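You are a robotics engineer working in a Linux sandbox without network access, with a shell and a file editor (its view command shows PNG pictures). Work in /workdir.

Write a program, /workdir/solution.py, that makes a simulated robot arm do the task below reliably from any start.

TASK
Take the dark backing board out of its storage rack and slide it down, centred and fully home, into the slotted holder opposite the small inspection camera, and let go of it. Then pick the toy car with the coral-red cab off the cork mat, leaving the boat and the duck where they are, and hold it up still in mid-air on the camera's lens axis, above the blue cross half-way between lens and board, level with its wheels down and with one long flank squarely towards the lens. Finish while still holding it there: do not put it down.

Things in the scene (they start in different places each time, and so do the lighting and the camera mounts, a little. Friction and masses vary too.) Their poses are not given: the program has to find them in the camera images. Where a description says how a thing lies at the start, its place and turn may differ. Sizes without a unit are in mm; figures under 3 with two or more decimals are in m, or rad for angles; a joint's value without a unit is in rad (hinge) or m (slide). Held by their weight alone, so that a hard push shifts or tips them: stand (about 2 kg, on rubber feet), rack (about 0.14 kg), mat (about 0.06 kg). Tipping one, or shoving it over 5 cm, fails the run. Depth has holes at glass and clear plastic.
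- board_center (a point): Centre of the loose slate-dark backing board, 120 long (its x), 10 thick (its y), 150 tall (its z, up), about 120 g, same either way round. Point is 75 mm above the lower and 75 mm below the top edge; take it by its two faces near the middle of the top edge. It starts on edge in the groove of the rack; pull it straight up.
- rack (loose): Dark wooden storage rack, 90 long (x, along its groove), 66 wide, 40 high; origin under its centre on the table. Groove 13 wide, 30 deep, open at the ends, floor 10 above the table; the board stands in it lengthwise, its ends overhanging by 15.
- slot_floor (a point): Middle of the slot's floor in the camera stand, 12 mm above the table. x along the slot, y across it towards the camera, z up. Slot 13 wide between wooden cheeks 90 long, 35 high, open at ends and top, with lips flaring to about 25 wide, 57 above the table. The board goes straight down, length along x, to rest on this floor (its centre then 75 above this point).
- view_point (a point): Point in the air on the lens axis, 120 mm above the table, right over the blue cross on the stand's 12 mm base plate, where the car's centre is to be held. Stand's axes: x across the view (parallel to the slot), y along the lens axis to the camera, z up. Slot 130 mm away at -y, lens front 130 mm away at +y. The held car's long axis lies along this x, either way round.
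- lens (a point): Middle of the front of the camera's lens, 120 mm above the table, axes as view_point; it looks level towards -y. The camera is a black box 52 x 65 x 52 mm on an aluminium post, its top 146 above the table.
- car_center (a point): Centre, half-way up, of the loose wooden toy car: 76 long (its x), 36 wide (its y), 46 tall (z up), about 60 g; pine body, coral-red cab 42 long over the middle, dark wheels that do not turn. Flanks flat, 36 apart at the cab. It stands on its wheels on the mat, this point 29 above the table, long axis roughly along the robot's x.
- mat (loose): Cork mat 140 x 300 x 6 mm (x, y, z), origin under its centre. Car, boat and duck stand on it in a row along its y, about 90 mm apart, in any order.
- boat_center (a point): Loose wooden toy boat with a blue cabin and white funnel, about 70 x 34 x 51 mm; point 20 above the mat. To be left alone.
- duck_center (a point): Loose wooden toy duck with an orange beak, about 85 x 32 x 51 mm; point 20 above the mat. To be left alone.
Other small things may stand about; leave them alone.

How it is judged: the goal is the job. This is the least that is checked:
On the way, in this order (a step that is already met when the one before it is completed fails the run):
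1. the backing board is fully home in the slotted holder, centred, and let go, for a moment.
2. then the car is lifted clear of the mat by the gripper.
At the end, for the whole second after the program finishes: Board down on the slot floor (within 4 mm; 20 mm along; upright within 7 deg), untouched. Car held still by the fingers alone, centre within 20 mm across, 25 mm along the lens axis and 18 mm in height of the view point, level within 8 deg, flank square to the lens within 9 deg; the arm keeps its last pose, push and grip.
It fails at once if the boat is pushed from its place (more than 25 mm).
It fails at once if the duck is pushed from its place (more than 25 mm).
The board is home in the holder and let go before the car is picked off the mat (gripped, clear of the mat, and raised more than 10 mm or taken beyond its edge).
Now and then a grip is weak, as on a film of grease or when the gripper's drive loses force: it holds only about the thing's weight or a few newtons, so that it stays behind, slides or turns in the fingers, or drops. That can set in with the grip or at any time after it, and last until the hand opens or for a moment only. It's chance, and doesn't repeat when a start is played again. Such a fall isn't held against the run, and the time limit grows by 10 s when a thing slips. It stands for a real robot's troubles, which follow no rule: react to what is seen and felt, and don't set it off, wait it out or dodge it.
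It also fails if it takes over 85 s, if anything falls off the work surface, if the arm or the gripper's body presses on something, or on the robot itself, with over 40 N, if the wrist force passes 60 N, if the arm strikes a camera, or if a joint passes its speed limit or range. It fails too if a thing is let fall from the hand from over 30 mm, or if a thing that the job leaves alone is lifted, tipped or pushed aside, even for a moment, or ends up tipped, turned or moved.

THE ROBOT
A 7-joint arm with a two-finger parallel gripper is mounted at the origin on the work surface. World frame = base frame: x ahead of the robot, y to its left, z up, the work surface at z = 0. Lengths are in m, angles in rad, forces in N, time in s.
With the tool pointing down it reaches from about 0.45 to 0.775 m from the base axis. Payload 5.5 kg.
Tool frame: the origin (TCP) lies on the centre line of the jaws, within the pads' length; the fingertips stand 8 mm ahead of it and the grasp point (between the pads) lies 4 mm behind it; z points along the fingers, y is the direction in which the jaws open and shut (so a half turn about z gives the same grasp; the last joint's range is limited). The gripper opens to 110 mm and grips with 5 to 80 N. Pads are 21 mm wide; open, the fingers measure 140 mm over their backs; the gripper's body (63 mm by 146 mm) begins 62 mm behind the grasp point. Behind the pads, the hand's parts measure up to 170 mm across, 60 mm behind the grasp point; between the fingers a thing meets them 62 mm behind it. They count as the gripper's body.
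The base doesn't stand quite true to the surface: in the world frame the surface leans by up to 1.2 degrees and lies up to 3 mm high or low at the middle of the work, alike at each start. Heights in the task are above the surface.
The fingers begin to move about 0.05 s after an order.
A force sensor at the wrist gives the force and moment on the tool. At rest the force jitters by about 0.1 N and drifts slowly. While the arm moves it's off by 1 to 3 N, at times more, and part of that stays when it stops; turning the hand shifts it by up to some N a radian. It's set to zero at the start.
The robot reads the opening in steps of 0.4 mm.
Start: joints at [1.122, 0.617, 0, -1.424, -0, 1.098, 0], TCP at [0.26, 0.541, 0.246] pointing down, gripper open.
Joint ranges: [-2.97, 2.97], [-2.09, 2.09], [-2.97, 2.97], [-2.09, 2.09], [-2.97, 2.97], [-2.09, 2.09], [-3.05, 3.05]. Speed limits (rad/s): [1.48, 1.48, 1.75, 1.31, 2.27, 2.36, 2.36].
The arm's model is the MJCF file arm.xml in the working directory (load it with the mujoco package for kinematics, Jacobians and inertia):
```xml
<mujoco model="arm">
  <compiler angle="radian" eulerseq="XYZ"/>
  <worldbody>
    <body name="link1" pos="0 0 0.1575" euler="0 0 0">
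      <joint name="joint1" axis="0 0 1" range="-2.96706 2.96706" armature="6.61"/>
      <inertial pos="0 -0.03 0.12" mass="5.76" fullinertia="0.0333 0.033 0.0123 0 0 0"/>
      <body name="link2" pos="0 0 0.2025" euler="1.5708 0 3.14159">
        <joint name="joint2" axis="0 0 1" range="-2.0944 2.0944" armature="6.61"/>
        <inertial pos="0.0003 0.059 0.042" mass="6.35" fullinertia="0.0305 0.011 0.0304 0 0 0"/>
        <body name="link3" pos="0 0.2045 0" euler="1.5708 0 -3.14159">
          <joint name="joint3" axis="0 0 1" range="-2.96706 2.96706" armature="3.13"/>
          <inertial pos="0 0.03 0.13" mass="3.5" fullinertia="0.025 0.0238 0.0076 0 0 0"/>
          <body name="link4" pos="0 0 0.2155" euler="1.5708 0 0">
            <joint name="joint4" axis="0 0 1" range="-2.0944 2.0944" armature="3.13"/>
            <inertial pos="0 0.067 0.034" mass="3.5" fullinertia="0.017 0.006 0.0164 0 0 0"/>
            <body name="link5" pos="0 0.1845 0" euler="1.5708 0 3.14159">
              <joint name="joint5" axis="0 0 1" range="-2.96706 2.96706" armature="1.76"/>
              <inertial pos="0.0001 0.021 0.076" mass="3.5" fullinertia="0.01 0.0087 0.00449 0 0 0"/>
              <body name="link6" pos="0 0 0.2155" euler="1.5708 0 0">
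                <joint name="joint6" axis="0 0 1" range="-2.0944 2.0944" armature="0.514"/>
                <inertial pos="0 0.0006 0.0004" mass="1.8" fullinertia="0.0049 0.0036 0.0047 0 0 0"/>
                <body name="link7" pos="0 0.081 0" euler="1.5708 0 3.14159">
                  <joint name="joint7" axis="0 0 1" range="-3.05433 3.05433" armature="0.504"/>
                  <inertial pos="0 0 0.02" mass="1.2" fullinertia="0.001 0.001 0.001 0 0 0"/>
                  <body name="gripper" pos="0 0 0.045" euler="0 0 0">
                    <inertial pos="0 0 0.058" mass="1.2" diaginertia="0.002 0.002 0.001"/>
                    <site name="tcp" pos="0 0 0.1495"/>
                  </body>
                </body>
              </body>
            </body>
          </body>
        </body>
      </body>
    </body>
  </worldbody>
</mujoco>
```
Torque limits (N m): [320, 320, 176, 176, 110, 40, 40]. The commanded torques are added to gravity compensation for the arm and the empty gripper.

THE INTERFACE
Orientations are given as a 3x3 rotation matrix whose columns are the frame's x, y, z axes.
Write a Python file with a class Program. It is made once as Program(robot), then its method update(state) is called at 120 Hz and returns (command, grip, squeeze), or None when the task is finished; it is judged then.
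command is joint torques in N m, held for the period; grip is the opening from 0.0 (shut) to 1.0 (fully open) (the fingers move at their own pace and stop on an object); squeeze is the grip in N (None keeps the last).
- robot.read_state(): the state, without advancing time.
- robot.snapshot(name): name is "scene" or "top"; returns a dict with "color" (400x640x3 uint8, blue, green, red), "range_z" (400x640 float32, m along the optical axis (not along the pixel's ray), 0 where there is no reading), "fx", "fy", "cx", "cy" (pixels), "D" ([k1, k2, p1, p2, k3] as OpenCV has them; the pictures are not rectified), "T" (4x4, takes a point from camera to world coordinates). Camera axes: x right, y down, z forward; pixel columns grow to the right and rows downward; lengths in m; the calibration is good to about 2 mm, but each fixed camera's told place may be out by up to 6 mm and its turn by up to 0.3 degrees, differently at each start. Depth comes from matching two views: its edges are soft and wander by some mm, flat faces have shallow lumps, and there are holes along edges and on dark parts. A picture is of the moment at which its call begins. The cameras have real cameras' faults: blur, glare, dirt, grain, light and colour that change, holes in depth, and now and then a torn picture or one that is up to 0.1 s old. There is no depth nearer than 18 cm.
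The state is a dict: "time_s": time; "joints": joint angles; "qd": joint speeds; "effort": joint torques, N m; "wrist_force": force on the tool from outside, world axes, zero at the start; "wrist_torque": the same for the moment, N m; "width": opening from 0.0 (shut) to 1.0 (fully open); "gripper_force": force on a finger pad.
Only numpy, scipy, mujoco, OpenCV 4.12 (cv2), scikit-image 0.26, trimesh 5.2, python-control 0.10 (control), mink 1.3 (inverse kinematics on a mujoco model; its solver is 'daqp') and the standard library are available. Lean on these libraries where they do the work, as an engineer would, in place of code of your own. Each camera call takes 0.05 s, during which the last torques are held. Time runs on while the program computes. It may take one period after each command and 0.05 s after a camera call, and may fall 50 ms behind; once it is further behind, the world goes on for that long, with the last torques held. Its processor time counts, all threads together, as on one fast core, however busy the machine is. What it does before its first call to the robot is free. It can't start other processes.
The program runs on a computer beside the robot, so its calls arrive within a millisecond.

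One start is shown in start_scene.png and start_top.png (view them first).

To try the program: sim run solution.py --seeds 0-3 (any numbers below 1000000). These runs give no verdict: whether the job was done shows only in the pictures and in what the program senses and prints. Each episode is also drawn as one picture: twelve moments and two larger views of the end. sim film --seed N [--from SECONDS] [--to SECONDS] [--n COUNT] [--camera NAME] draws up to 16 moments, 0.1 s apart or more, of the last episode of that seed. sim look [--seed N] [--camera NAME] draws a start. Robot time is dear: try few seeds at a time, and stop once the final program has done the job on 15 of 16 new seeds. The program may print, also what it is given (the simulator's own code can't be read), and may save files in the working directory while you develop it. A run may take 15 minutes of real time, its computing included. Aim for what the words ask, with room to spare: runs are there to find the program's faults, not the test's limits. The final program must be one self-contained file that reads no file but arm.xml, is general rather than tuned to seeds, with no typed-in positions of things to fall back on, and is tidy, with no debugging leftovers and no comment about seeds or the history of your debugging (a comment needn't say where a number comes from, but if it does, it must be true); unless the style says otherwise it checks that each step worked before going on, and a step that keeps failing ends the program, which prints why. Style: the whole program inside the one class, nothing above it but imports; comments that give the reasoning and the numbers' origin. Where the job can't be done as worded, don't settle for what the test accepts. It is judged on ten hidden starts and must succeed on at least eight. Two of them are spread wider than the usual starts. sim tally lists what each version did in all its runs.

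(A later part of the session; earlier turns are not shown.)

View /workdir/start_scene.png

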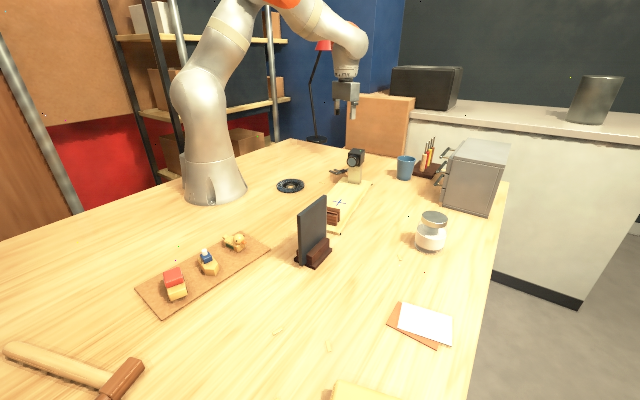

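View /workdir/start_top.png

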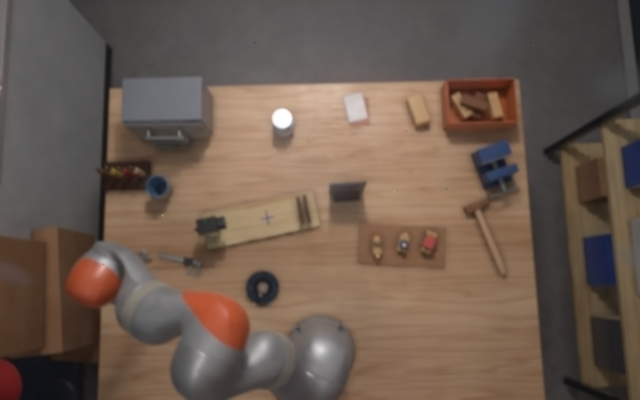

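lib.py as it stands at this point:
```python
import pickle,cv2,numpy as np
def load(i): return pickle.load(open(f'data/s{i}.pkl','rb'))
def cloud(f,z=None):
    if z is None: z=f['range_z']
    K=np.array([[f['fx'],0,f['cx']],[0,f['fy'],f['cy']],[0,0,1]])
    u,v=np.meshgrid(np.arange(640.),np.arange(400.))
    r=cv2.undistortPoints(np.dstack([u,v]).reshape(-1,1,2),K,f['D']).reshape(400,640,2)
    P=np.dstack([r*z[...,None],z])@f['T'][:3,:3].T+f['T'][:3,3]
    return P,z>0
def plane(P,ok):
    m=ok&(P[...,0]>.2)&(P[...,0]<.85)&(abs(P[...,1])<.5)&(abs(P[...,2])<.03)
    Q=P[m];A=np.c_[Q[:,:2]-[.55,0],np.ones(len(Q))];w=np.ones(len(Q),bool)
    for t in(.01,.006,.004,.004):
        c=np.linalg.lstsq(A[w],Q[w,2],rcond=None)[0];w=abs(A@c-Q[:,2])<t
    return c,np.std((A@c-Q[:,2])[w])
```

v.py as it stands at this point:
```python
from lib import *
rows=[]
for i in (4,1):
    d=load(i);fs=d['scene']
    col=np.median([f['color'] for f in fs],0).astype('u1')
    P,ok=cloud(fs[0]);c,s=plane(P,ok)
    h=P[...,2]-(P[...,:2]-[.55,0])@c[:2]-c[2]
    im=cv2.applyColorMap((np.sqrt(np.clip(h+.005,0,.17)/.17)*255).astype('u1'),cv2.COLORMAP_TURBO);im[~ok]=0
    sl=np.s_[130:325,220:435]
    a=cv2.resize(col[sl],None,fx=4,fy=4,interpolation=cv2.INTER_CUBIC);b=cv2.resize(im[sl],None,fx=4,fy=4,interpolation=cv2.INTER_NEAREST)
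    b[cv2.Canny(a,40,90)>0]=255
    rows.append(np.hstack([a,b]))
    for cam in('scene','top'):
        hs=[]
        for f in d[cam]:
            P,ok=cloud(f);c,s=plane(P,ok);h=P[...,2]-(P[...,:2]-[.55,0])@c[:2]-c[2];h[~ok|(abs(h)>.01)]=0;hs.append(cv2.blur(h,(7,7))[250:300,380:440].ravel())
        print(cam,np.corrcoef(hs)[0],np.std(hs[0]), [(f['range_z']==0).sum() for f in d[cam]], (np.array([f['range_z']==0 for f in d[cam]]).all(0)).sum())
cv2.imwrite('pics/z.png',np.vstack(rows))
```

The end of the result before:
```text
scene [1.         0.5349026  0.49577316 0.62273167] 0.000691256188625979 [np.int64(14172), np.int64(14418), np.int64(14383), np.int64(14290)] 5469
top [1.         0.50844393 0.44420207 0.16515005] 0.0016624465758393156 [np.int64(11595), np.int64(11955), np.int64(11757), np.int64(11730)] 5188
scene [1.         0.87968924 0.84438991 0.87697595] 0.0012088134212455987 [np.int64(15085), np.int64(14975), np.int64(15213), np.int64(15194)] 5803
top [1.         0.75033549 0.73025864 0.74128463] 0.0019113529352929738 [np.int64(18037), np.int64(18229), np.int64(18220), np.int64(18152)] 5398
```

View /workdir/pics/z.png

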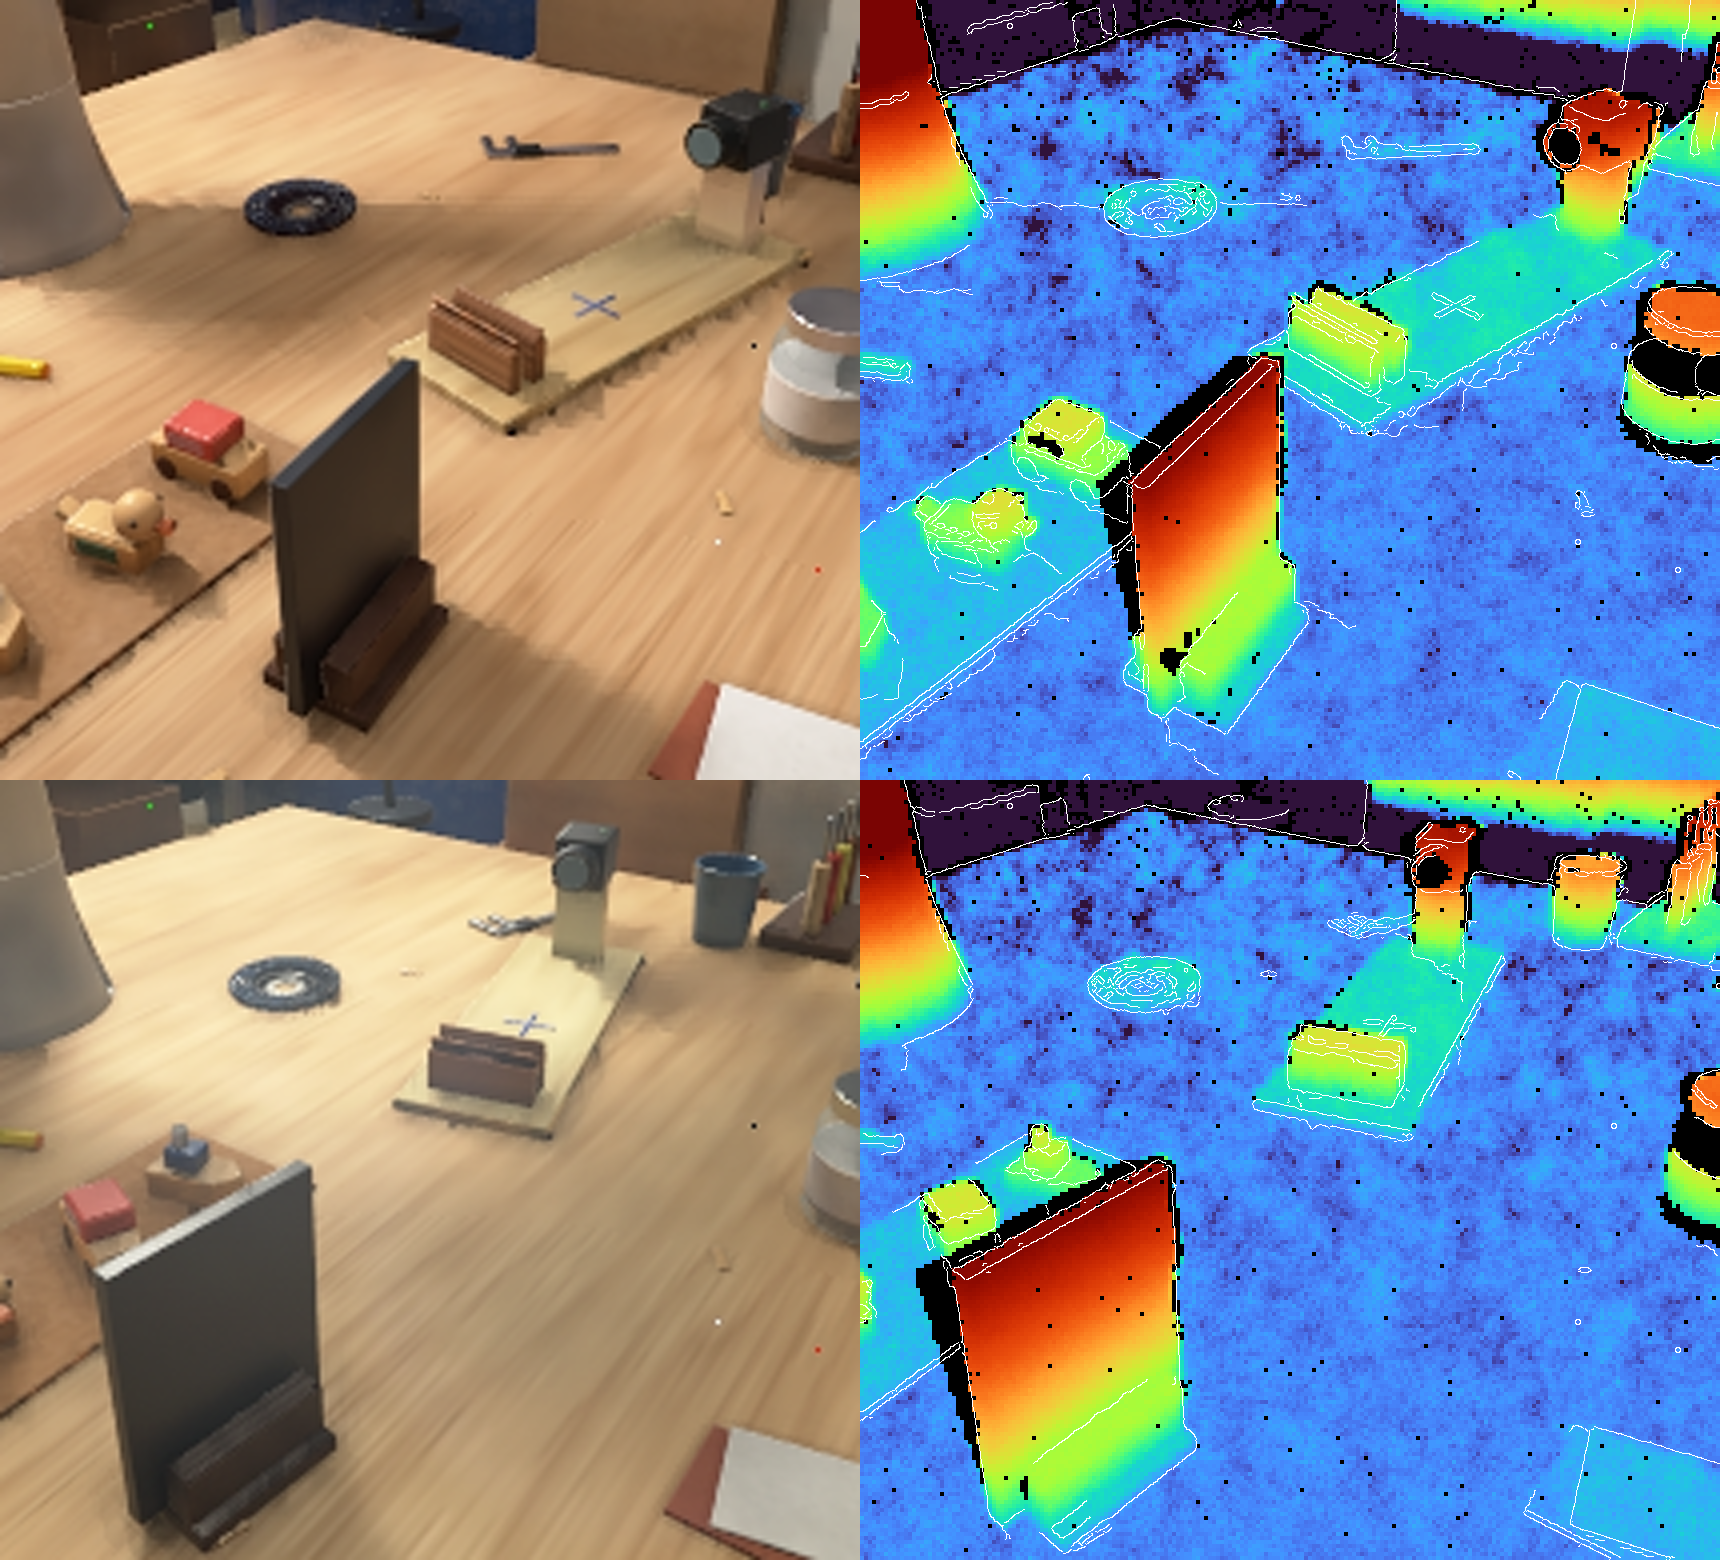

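```bash
cd /workdir; cat >> lib.py <<'E'
import warnings;warnings.simplefilter('ignore')
from scipy.spatial.transform import Rotation as Rot
from scipy.optimize import least_squares
def fused(fs):
    z=np.array([f['range_z'] for f in fs]);z[z==0]=np.nan
    m=np.nanmedian(z,0);m[np.isfinite(z).sum(0)<2]=0
    P,ok=cloud(fs[0],m);c,s=plane(P,ok)
    n=np.array([-c[0],-c[1],1]);n/=np.linalg.norm(n)
    R=Rot.align_vectors([n],[[0,0,1]])[0].as_matrix()
    Q=(P-[.55,0,c[2]])@R+[.55,0,0]
    return Q[ok],np.median([f['color'] for f in fs],0)[ok]
def sdf(L,boxes):
    d=[]
    for b in boxes:
        b=np.array(b)/1000.
        q=np.maximum(b[0::2]-L,L-b[1::2]);d.append(np.linalg.norm(np.maximum(q,0),axis=1)+np.minimum(q.max(1),0))
    return np.min(d,0)
def loc(P,p): return (P-[p[0],p[1],0])@Rot.from_euler('z',p[2]).as_matrix()
def fit(P,p,boxes,zmin=.02):
    P=P[P[:,2]>zmin]
    for g in(.02,.01,.006):
        Q=P[sdf(loc(P,p),boxes)<g]
        p=least_squares(lambda p:sdf(loc(Q,p),boxes),p,loss='soft_l1',f_scale=.002,x_scale=[1,1,10]).x
    return p
CELL=.004
def hmap(P):
    ij=np.floor((P[:,:2]-[.2,-.7])/CELL).astype(int);m=(ij>=0).all(1)&(ij<[175,350]).all(1)
    H=np.full((175,350),-1,'f4');np.maximum.at(H,tuple(ij[m].T),P[m,2]);
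    return np.where(H<-.5,np.maximum(cv2.medianBlur(H,3),0),H)
def find(H,boxes,margin,yaws):
    best=[]
    r=int(np.abs(np.array(boxes)[:,:4]).max()/1000/CELL*1.2)+8
    g=np.arange(-r,r+1)*CELL;G=np.stack(np.meshgrid(g,g,[0],indexing='ij'),-1).reshape(-1,3)
    H=np.sqrt(np.clip(H,0,.2))
    for y in yaws:
        L=loc(G,[0,0,y])*1000;T=np.zeros(len(L),'f4');M=np.zeros(len(L),'f4')
        for b in boxes:
            d=np.maximum(np.array(b[0:4:2])-L[:,:2],L[:,:2]-b[1:4:2]).max(1)
            T=np.maximum(T,(d<=0)*b[5]/1000).astype('f4');M[d<margin]=1
        T=np.sqrt(T).reshape(2*r+1,-1);M=M.reshape(T.shape)
        S=(cv2.filter2D(H*H,-1,M)-2*cv2.filter2D(H,-1,T)+(T*T).sum())/(T*T).sum()
        i,j=np.unravel_index(S.argmin(),S.shape);best.append((S[i,j],.2+(i+.5)*CELL,-.7+(j+.5)*CELL,y))
    b=min(best);return np.array(b[1:]),b[0]
E
cat > v.py <<'E'
from lib import *
import time
STAND=[(-60,60,-40,350,0,12),(-45,45,-18,-6.5,12,55),(-45,45,6.5,18,12,55),(-26,26,280,345,94,146),(-18,18,260,280,102,138),(-22,22,290,335,12,94)]
BOARD=[(-60,60,-5,5,10,160),(-45,45,-20,20,0,40),(-45,45,-33,33,0,10)]
acc={k:[] for k in('st','ss','bt','bs','ct','cs')}
CAR=[(-38,38,-18,18,6,32),(-21,21,-18,18,32,52)]
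for i in range(12):
    d=load(i);T,tc=fused(d['top']);S,sc=fused(d['scene']);H=hmap(T)
    t=time.time();p,s=find(H,STAND,12,np.radians(np.arange(-180,180,4)));b,sb=find(H,BOARD,12,np.radians(np.arange(0,180,6)))
    t=time.time()-t
    pt=fit(T,p,STAND);ps=fit(S,pt,STAND);bt=fit(T,b,BOARD);bs=fit(S,bt,BOARD)
    red=S[(sc[:,2]>1.45*sc[:,1])&(sc[:,1]<1.25*sc[:,0])&(S[:,2]>.04)&(S[:,2]<.06)&(S[:,0]<.62)&(S[:,1]<-.05)&(S[:,0]>.3)&(sc[:,2]>90)]
    c=np.r_[np.median(red,0)[:2],0];cs=fit(S,c,CAR,.012);ct=fit(T,cs,CAR,.012)
    f=lambda p:np.round(p*[1000,1000,57.3],1)
    print(i,round(t,2),round(s,2),round(sb,2),f(ps),f(pt-ps),f(bs),f(bt-bs),f(cs),f(ct-cs))
    for k,P,C,q in(('st',T,tc,pt),('ss',S,sc,ps),('bt',T,tc,bt),('bs',S,sc,bs),('ct',T,tc,ct),('cs',S,sc,cs)): acc[k].append(np.c_[loc(P,q)*1000,C])
pickle.dump(acc,open('data/acc.pkl','wb'))
E
python v.py; python -c "import matplotlib"
```

```text
0 9.42 0.14 0.32 [439.9 -54.5 -15.3] [14.9 -2.8  1.7] [ 397.  -417.1  189.3] [ 35.9  -4.2 -15.6] [ 405.3 -418.     8.4] [10.1 -1.9 -2.3]
1 7.64 0.17 0.33 [499.7 115.8  13.1] [-3.6 12.8  0.2] [ 814.9 -380.6   24.1] [ 20.   15.9 -30. ] [ 410.  -215.9  -20.9] [-2.4  9.1  5. ]
2 7.33 0.14 0.32 [444.  147.8 -11.9] [14.2 -4.2  1.1] [431.7 -64.3  -5.1] [-10.9  -8.1  30.9] [424.6 -62.1  10.8] [11.7 -2.3  5.1]
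3 7.49 0.17 0.33 [478.8  39.4  -6.7] [ 5.4 -9.4  0.9] [ 411.5 -200.3    5.1] [10.6 -9.2  7.6] [ 432.6 -198.    19.8] [ 5.5 -9.2 -0. ]
4 7.27 0.14 0.34 [527.9  53.4 -12.2] [ 2.9 -0.5  1. ] [ 462.6 -160.4    7. ] [ 1.5 -2.1  0.5] [ 450.5 -163.9    6.3] [-0.5  1.   4. ]
5 7.15 0.15 0.31 [484.1 100.9  -6. ] [4.8 3.  0.5] [ 418.1 -305.8   10.5] [-8.8 -4.7  0.7] [ 426.5 -306.7   10.9] [-0.8 -0.6 -0.2]
6 7.21 0.16 0.32 [477.8  38.4  -4.1] [  4.3 -14.3   1.1] [ 370.2 -241.1  151. ] [ 24.6 -18.   18.7] [ 380.2 -246.6  -15.2] [-2.4 -9.5  5.2]
7 7.34 0.15 0.3 [487.9 141.2  -8.6] [ 2.8 -6.5  1.2] [ 428.8 -110.5    2.7] [ 3.3 -3.2  9.9] [ 416.9 -113.3    1.2] [ 1.8 -6.6 -0.6]
8 7.44 0.16 0.33 [557.9 103.9   2.9] [-0.  -0.3  1.5] [ 773.7 -381.   164.1] [-16.7  10.5  -6.1] [ 527.6 -330.    12.1] [-6.5 -0.9  5.7]
9 8.03 0.18 0.33 [592.6  68.8   7.8] [18.4  3.6  0.9] [ 785.  -354.4   12.4] [  8.4   9.1 -14.2] [ 469.1 -292.     7.1] [ 9.7 -3.2  6.6]
10 9.51 0.17 0.33 [553.  -12.3  -8.9] [-9.5 -5.2 -1.2] [ 479.1 -403.3   35.5] [-12.7  -6.7   0.5] [ 488.1 -399.4   36.1] [-9.   0.8 -2.2]
11 11.13 0.17 0.3 [411.9 137.6 -13.7] [-0.7  0.7  0.4] [ 442.7 -125.7   30.4] [-8.6  7.4  5.2] [ 423.3 -129.3   19.4] [1.2 3.5 7.6]
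```

```bash
cd /workdir; cat > v2.py <<'E'
from lib import *
import matplotlib;matplotlib.use('Agg');import matplotlib.pyplot as plt
acc={k:np.vstack(v) for k,v in pickle.load(open('data/acc.pkl','rb')).items()}
fig,ax=plt.subplots(4,3,figsize=(20,16))
for r,k in enumerate(('ss','st')):
    P=acc[k];P=P[(abs(P[:,0])<90)&(P[:,1]>-70)&(P[:,1]<400)&(P[:,2]<160)]
    Q=P[P[:,2]>6];ax[r,0].scatter(Q[:,1],Q[:,0],c=Q[:,[5,4,3]]/255,s=1)
    Q=P[abs(P[:,0])<35];ax[r,1].scatter(Q[:,1],Q[:,2],s=.3)
    Q=Q[Q[:,1]<50];ax[r,2].scatter(Q[:,1],Q[:,2],s=1)
for r,k in ((2,'cs'),(3,'ct')):
    P=acc[k];P=P[(abs(P[:,0])<55)&(abs(P[:,1])<35)&(P[:,2]<70)]
    Q=P[P[:,2]>12]
    for a,(i,j) in zip(ax[r],((0,1),(0,2),(1,2))): a.scatter(Q[:,i],Q[:,j],c=Q[:,[5,4,3]]/255,s=3)
for a in ax.ravel():a.set_aspect('equal');a.grid()
plt.tight_layout();plt.savefig('pics/z.png',dpi=90)
E
python v2.py
```

View /workdir/pics/z.png

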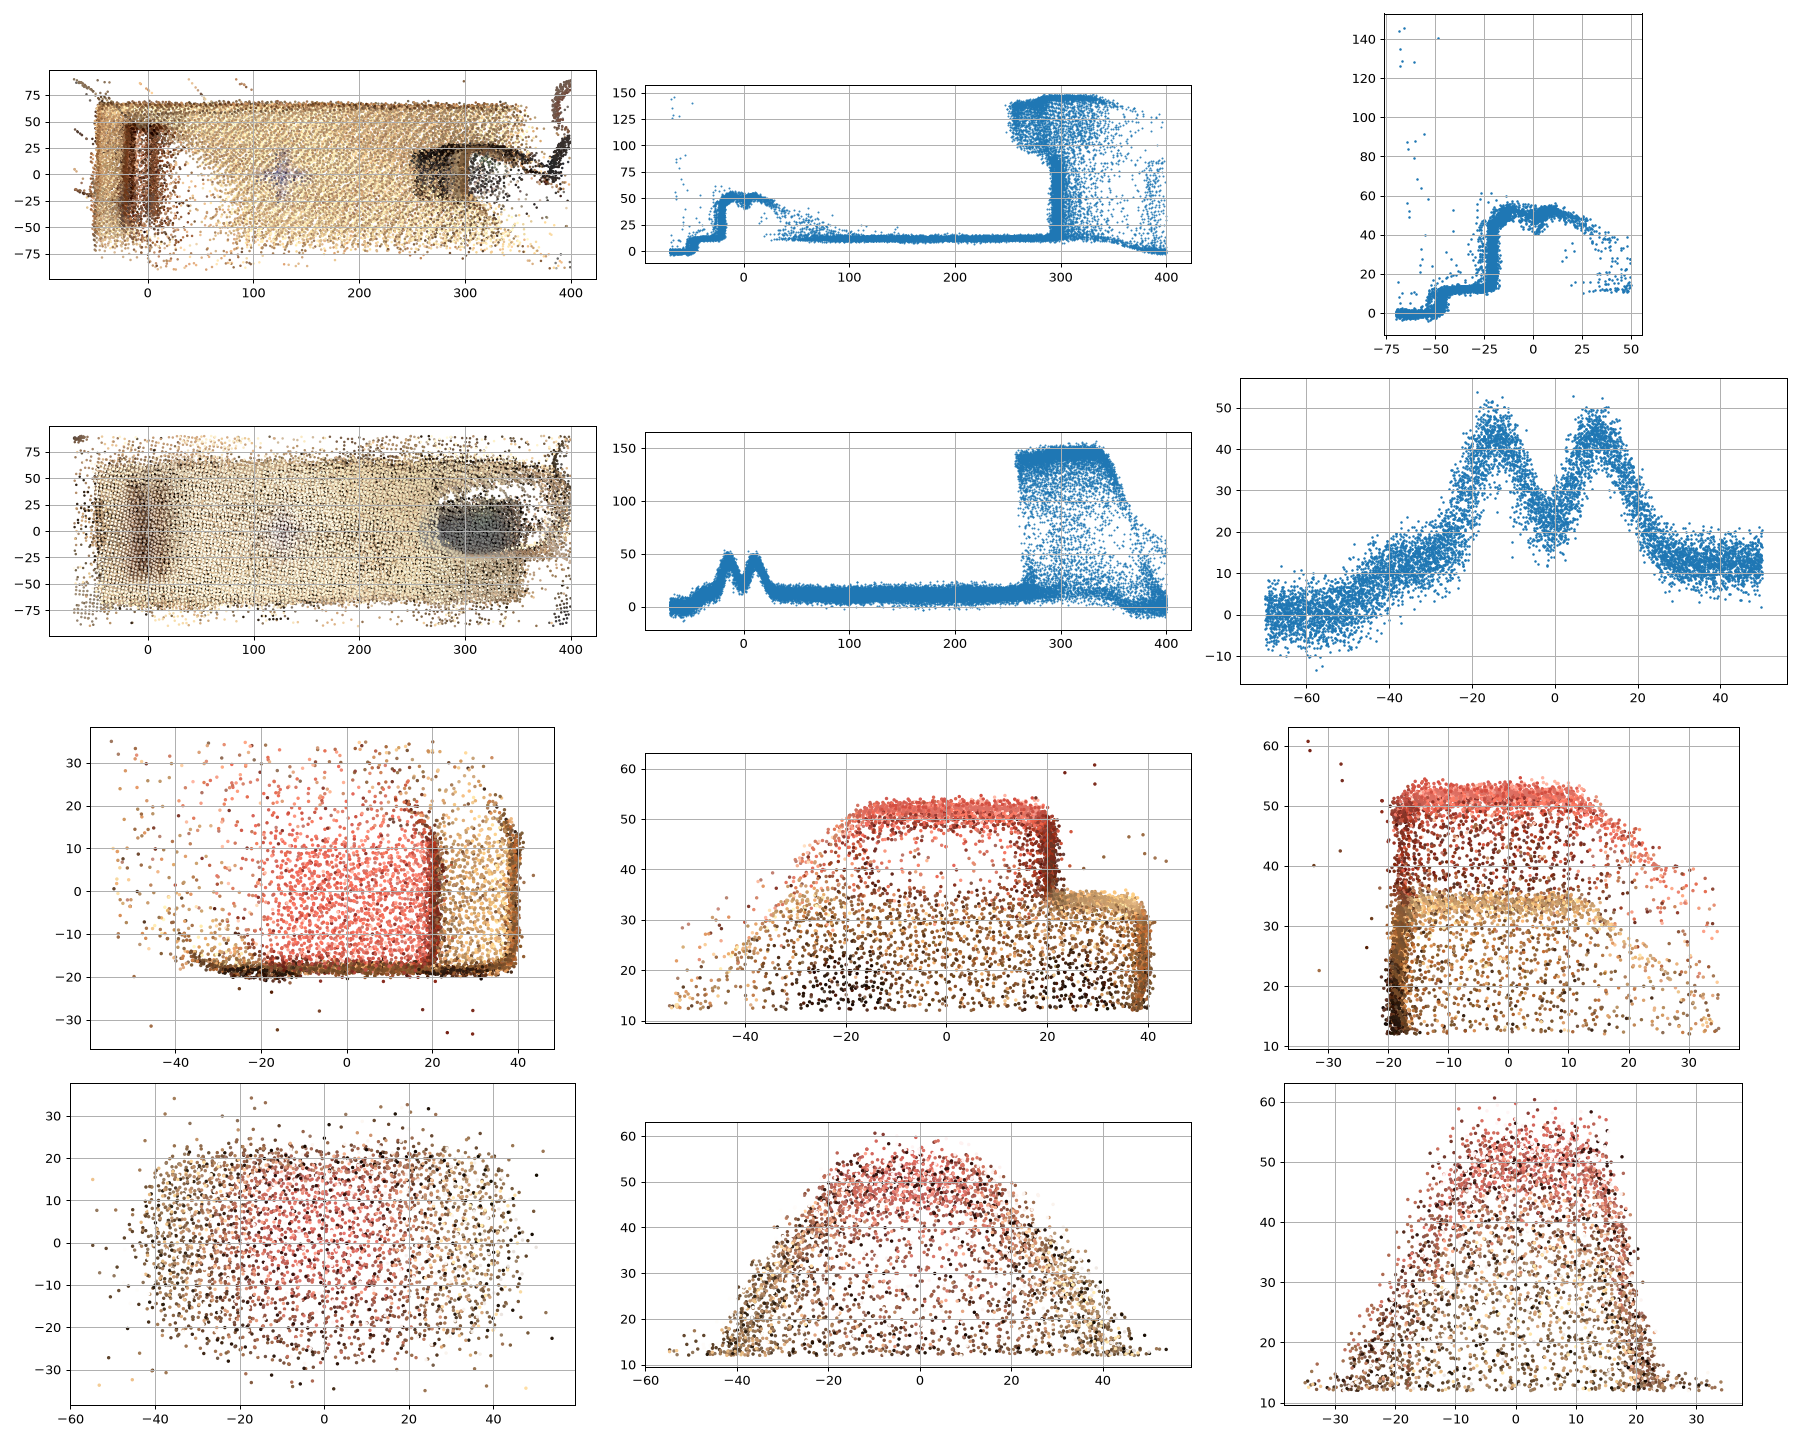

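```bash
cd /workdir; cat > t1.py <<'E'
import numpy as np, pickle, time, mujoco, mink
from scipy.spatial.transform import Rotation as Rot
class Program:
    def __init__(s, robot):
        s.m=mujoco.MjModel.from_xml_path('arm.xml');s.m.opt.gravity[:]=0;s.d=mujoco.MjData(s.m)
        s.cfg=mink.Configuration(s.m)
        s.task=mink.FrameTask('tcp','site',1.,.3,lm_damping=1e-3)
        s.post=mink.PostureTask(s.m,cost=np.array([0,0,.02,0,0,0,0])+1e-6);s.post.set_target(np.zeros(7))
        s.r=robot;s.st=robot.read_state();s.cfg.update(s.st['joints']);s.qr=s.cfg.q.copy();s.vr=np.zeros(7);s.ar=np.zeros(7)
        s.p,s.R=s.fk(s.qr);s.I=np.zeros(7);s.grip=1.;s.gen=s.job();s.t=0;s.log=[];s.shots=[]
    def fk(s,q):
        s.d.qpos[:]=q;mujoco.mj_kinematics(s.m,s.d);return s.d.site_xpos[0].copy(),s.d.site_xmat[0].reshape(3,3).copy()
    def move(s,p,yaw,T):
        p0,R0=s.p,s.R;R1=Rot.from_euler('z',yaw).as_matrix()@np.diag([-1,1,-1.]);w=Rot.from_matrix(R1@R0.T).as_rotvec();t0=s.t
        while s.t<t0+T+.5:
            u=min((s.t-t0)/T,1);u=u**3*(10-15*u+6*u*u)
            s.p=p0+u*(np.array(p)-p0);s.R=Rot.from_rotvec(w*u).as_matrix()@R0
            yield
    def job(s):
        print(s.R.round(2))
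        for p,y,g in(([.55,.05,.26],0,1),([.6,-.2,.25],-.5,.5),([.62,-.2,.25],-1.57,.5),([.62,-.2,.25],-1.57,0),([.5,-.3,.25],0,.5)):
            s.grip=g
            yield from s.move(p,y,1.8)
            fs=[]
            for i in range(3):
                fs.append(s.r.snapshot('scene'));yield;yield;yield
            s.shots.append((fs,s.st,s.fk(s.st['joints'])))
    def update(s, st):
        c=time.process_time()
        dt=max(st['time_s']-s.t,1/120);s.t=st['time_s'];s.st=st
        try: next(s.gen)
        except StopIteration:
            pickle.dump((s.log,s.shots),open('/workdir/data/g%d.pkl'%(time.time()*1000),'wb'));return None
        s.task.set_target(mink.SE3.from_rotation_and_translation(mink.SO3.from_matrix(s.R),s.p))
        s.cfg.integrate_inplace(mink.solve_ik(s.cfg,[s.task,s.post],1.,'daqp',damping=1e-6,limits=[]),1.)
        v=(s.cfg.q-s.qr)/dt;s.ar+=.5*((v-s.vr)/dt-s.ar);s.vr=v;s.qr=s.cfg.q.copy()
        e=s.qr-st['joints'];s.I+=e*min(dt,.01)
        w=25
        s.d.qpos[:]=st['joints'];s.d.qvel[:]=v;s.d.qacc[:]=s.ar+w*w*(e+4*s.I)+1.6*w*(v-st['qd']);mujoco.mj_inverse(s.m,s.d)
        tau=s.d.qfrc_inverse.copy()
        s.log.append(np.r_[s.t,e,s.fk(st['joints'])[0]-s.p,st['wrist_force'],st['wrist_torque'],st['width'],time.process_time()-c,tau,v])
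        return tau,s.grip,20
E
sim run t1.py --seeds 0; cat > v.py <<'E'
from lib import *
import glob,matplotlib;matplotlib.use('Agg');import matplotlib.pyplot as plt
L,sh=pickle.load(open(sorted(glob.glob('data/g*.pkl'))[-1],'rb'));L=np.array(L)
fig,ax=plt.subplots(7,figsize=(16,14))
for a,s in zip(ax,(np.s_[1:8],np.s_[8:11],np.s_[11:14],np.s_[14:17],np.s_[17:18],np.s_[18:19],np.s_[19:26])):a.plot(L[:,0],L[:,s]);a.grid()
plt.tight_layout();plt.savefig('pics/z.png',dpi=90)
ims=[]
for fs,st,(p,R) in sh:
    f=fs[0];q=(p-f['T'][:3,3])@f['T'][:3,:3];u,v=(q[:2]/q[2]*f['fx']+[320,200]).astype(int)
    sl=np.s_[max(v-110,0):max(v-110,0)+140,u-60:u+60];z=f['range_z']
    im=cv2.applyColorMap((np.clip((z-q[2]+.15)/.25,0,1)*255).astype('u1'),cv2.COLORMAP_TURBO);im[z==0]=0
    ims.append(np.vstack([f['color'][sl],im[sl]]))
cv2.imwrite('pics/y.png',cv2.resize(np.hstack(ims),None,fx=3,fy=3,interpolation=cv2.INTER_CUBIC))
E
python v.py
```

View /workdir/pics/z.png

View /workdir/pics/y.png

```text
seed 0: ran (13.92 s)
  peaks (forces smoothed over 0.04 s; joint_speed as a share of its limit): {'wrist_N': 2.5, 'joint_speed': 0.8}
  printed:
    [[-0.43 -0.9   0.  ]
     [-0.9   0.43  0.  ]
     [-0.    0.   -1.  ]]
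seed 0 drawn, picture: /workdir/pics/film_13_0.png
1 run
```

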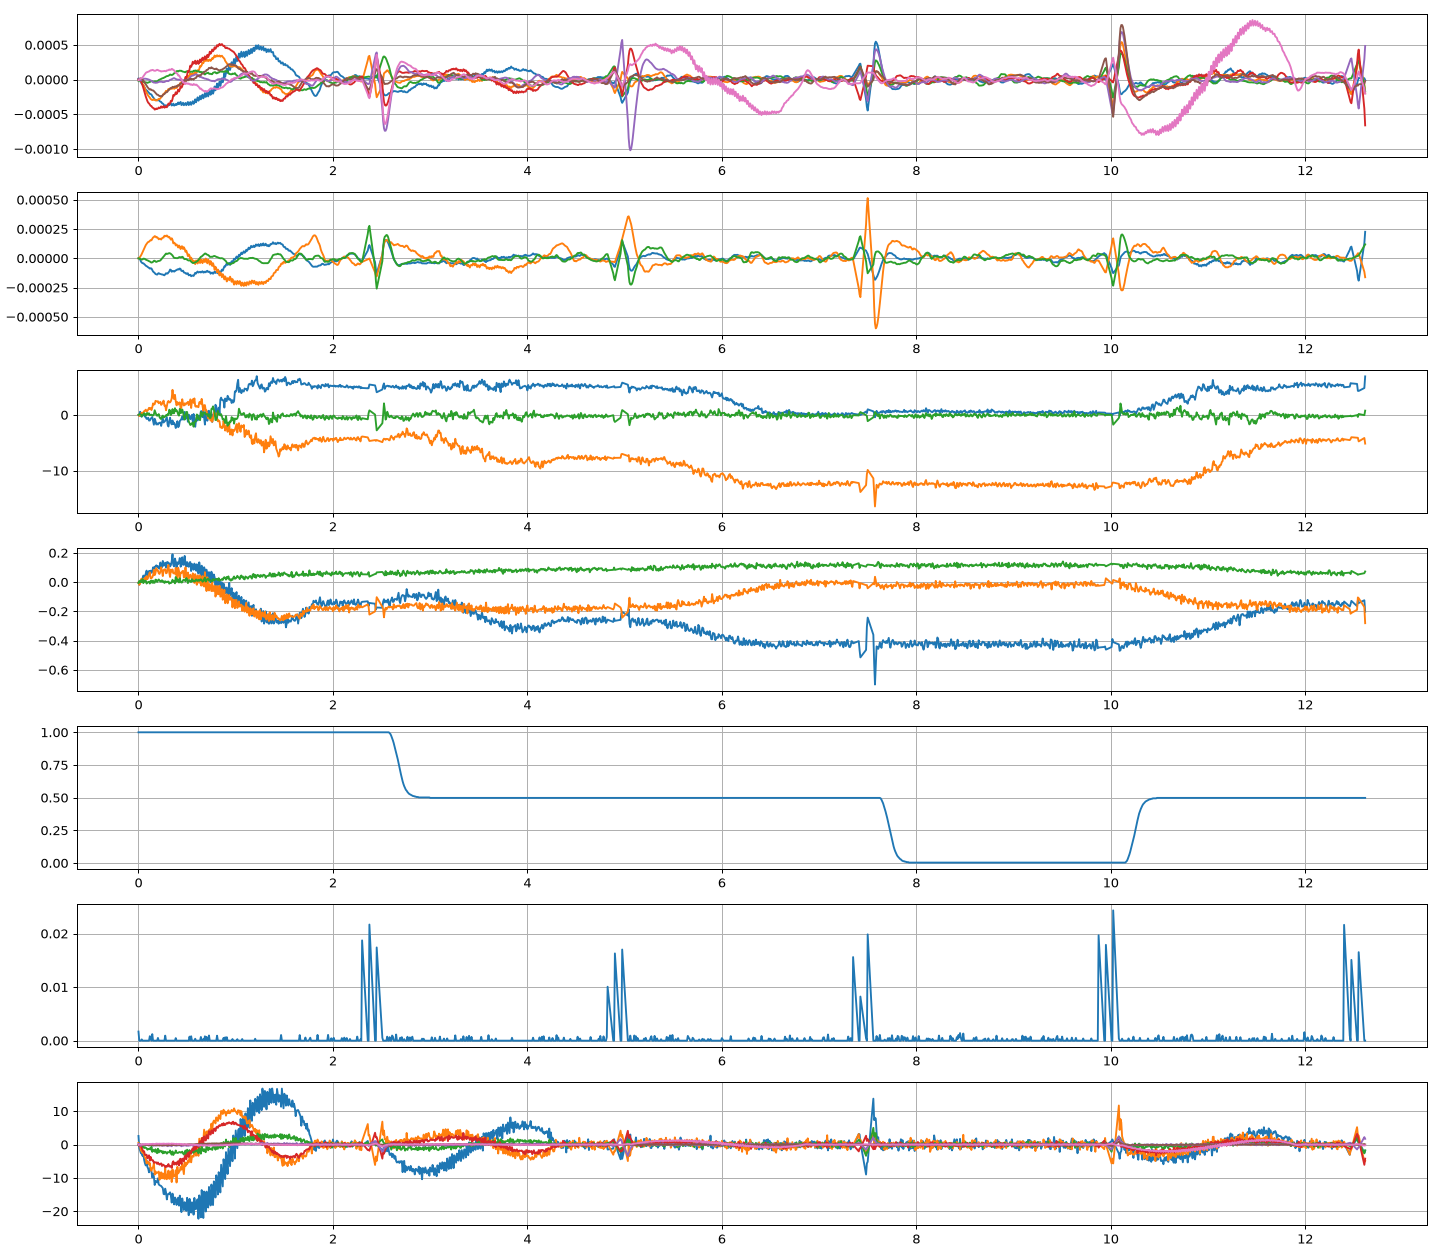

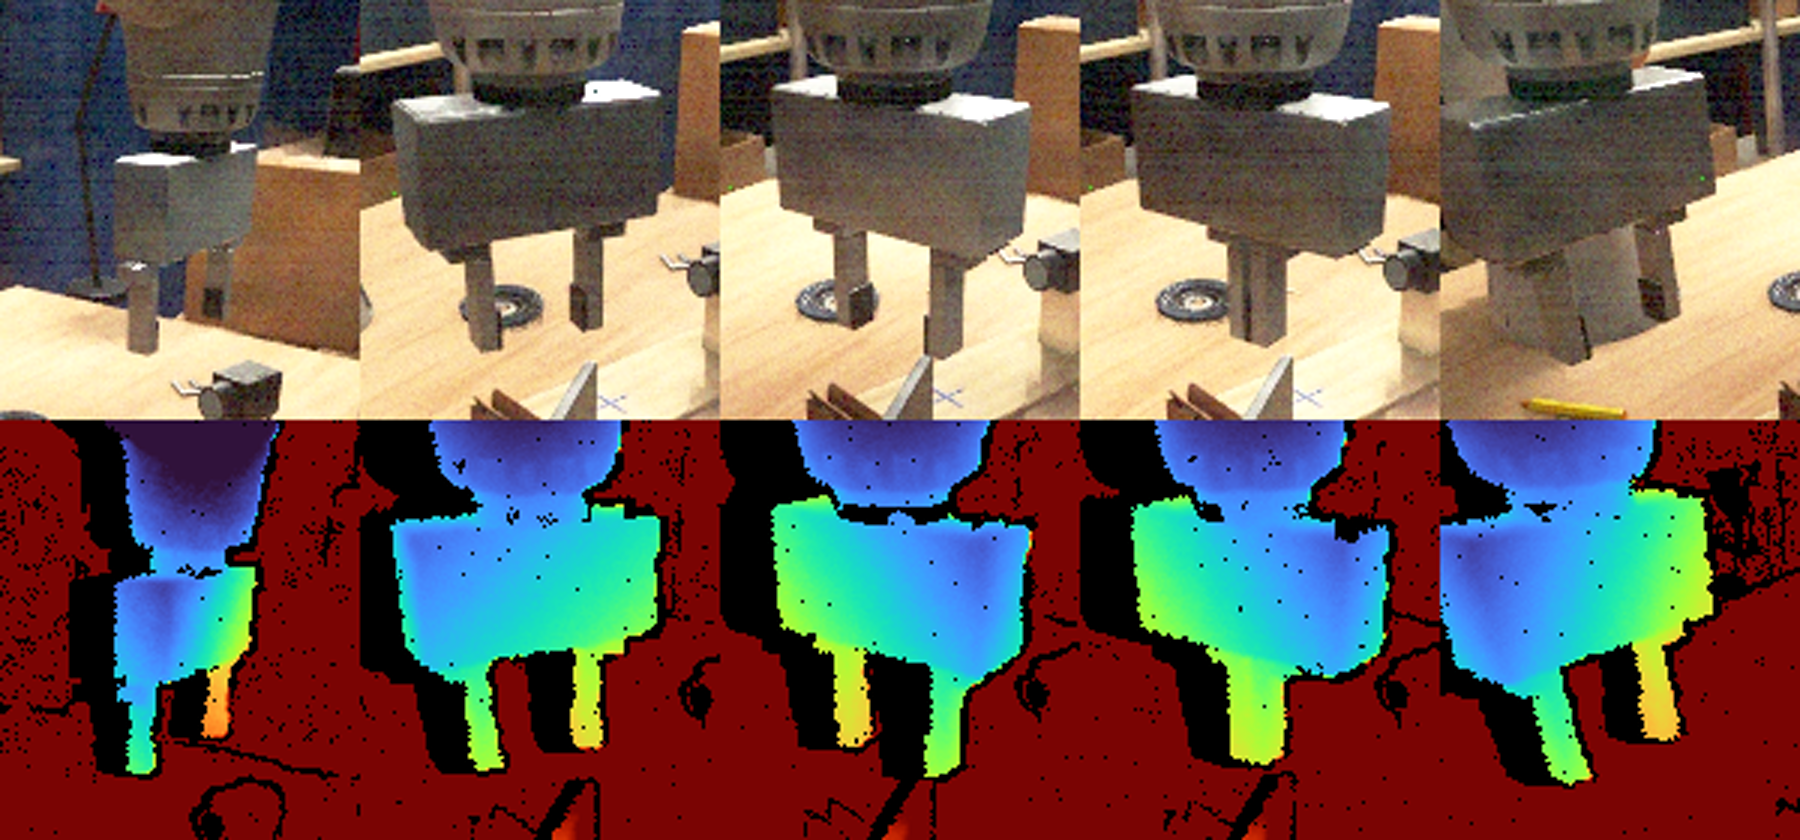

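```bash
cd /workdir; cat > v.py <<'E'
from lib import *
import glob,matplotlib;matplotlib.use('Agg');import matplotlib.pyplot as plt
L,sh=pickle.load(open(sorted(glob.glob('data/g*.pkl'))[-1],'rb'));L=np.array(L)
print(np.diff(L[:12,0]), np.abs(L[:,26:]).max(0))
fig,ax=plt.subplots(3,5,figsize=(20,13))
for i,(fs,st,(p,R)) in enumerate(sh):
    z=np.array([f['range_z'] for f in fs]);z[z==0]=np.nan;z=np.nan_to_num(np.nanmedian(z,0))
    P,ok=cloud(fs[0],z);Q=(P[ok]-p)@R*1000;Q=Q[(abs(Q[:,0])<60)&(abs(Q[:,1])<100)&(Q[:,2]>-170)&(Q[:,2]<30)]
    B=Q[(Q[:,2]<-70)&(Q[:,2]>-130)];ax[0,i].scatter(B[:,0],B[:,1],s=1);ax[1,i].scatter(Q[:,1],-Q[:,2],s=1);ax[2,i].scatter(Q[:,0],-Q[:,2],s=1)
    for top in (-138,):
        bx=[(-31.5,31.5,-73,73,top,-66)];w=st['width']*55
        bx+=[(-10.5,10.5,w,w+15,-66,8),(-10.5,10.5,-w-15,-w,-66,8)]
        x=np.zeros(3)
        for g in(.015,.006):
            S=Q/1000;S=S[sdf(S-x,bx)<g];x=least_squares(lambda x:sdf(S-x,bx),x,loss='cauchy',f_scale=.0015).x
        print((R@x*1000).round(1),np.median(abs(sdf(S-x,bx))))
for a in ax.ravel():a.set_aspect('equal');a.grid()
plt.tight_layout();plt.savefig('pics/z.png',dpi=90)
E
python v.py
```

View /workdir/pics/z.png

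```text
[0.0083 0.0084 0.0083 0.0083 0.0084 0.0083 0.0083 0.0084 0.0083 0.0083
 0.0084] [1.18191245e+00 3.91859501e-01 2.40097335e-03 5.89044469e-01
 1.56226074e-03 2.00441238e-01 1.87352107e+00]
[-7.4 -1.8  8.5] 0.0007552798245999276
[-6.6  1.1  7.5] 0.0005764885665895322
[-0.8  5.2  6.8] 0.000566113538079293
[-1.   4.8  6.7] 0.0005859165237353317
[-8.5 -2.   7.1] 0.0005233195946199171
```

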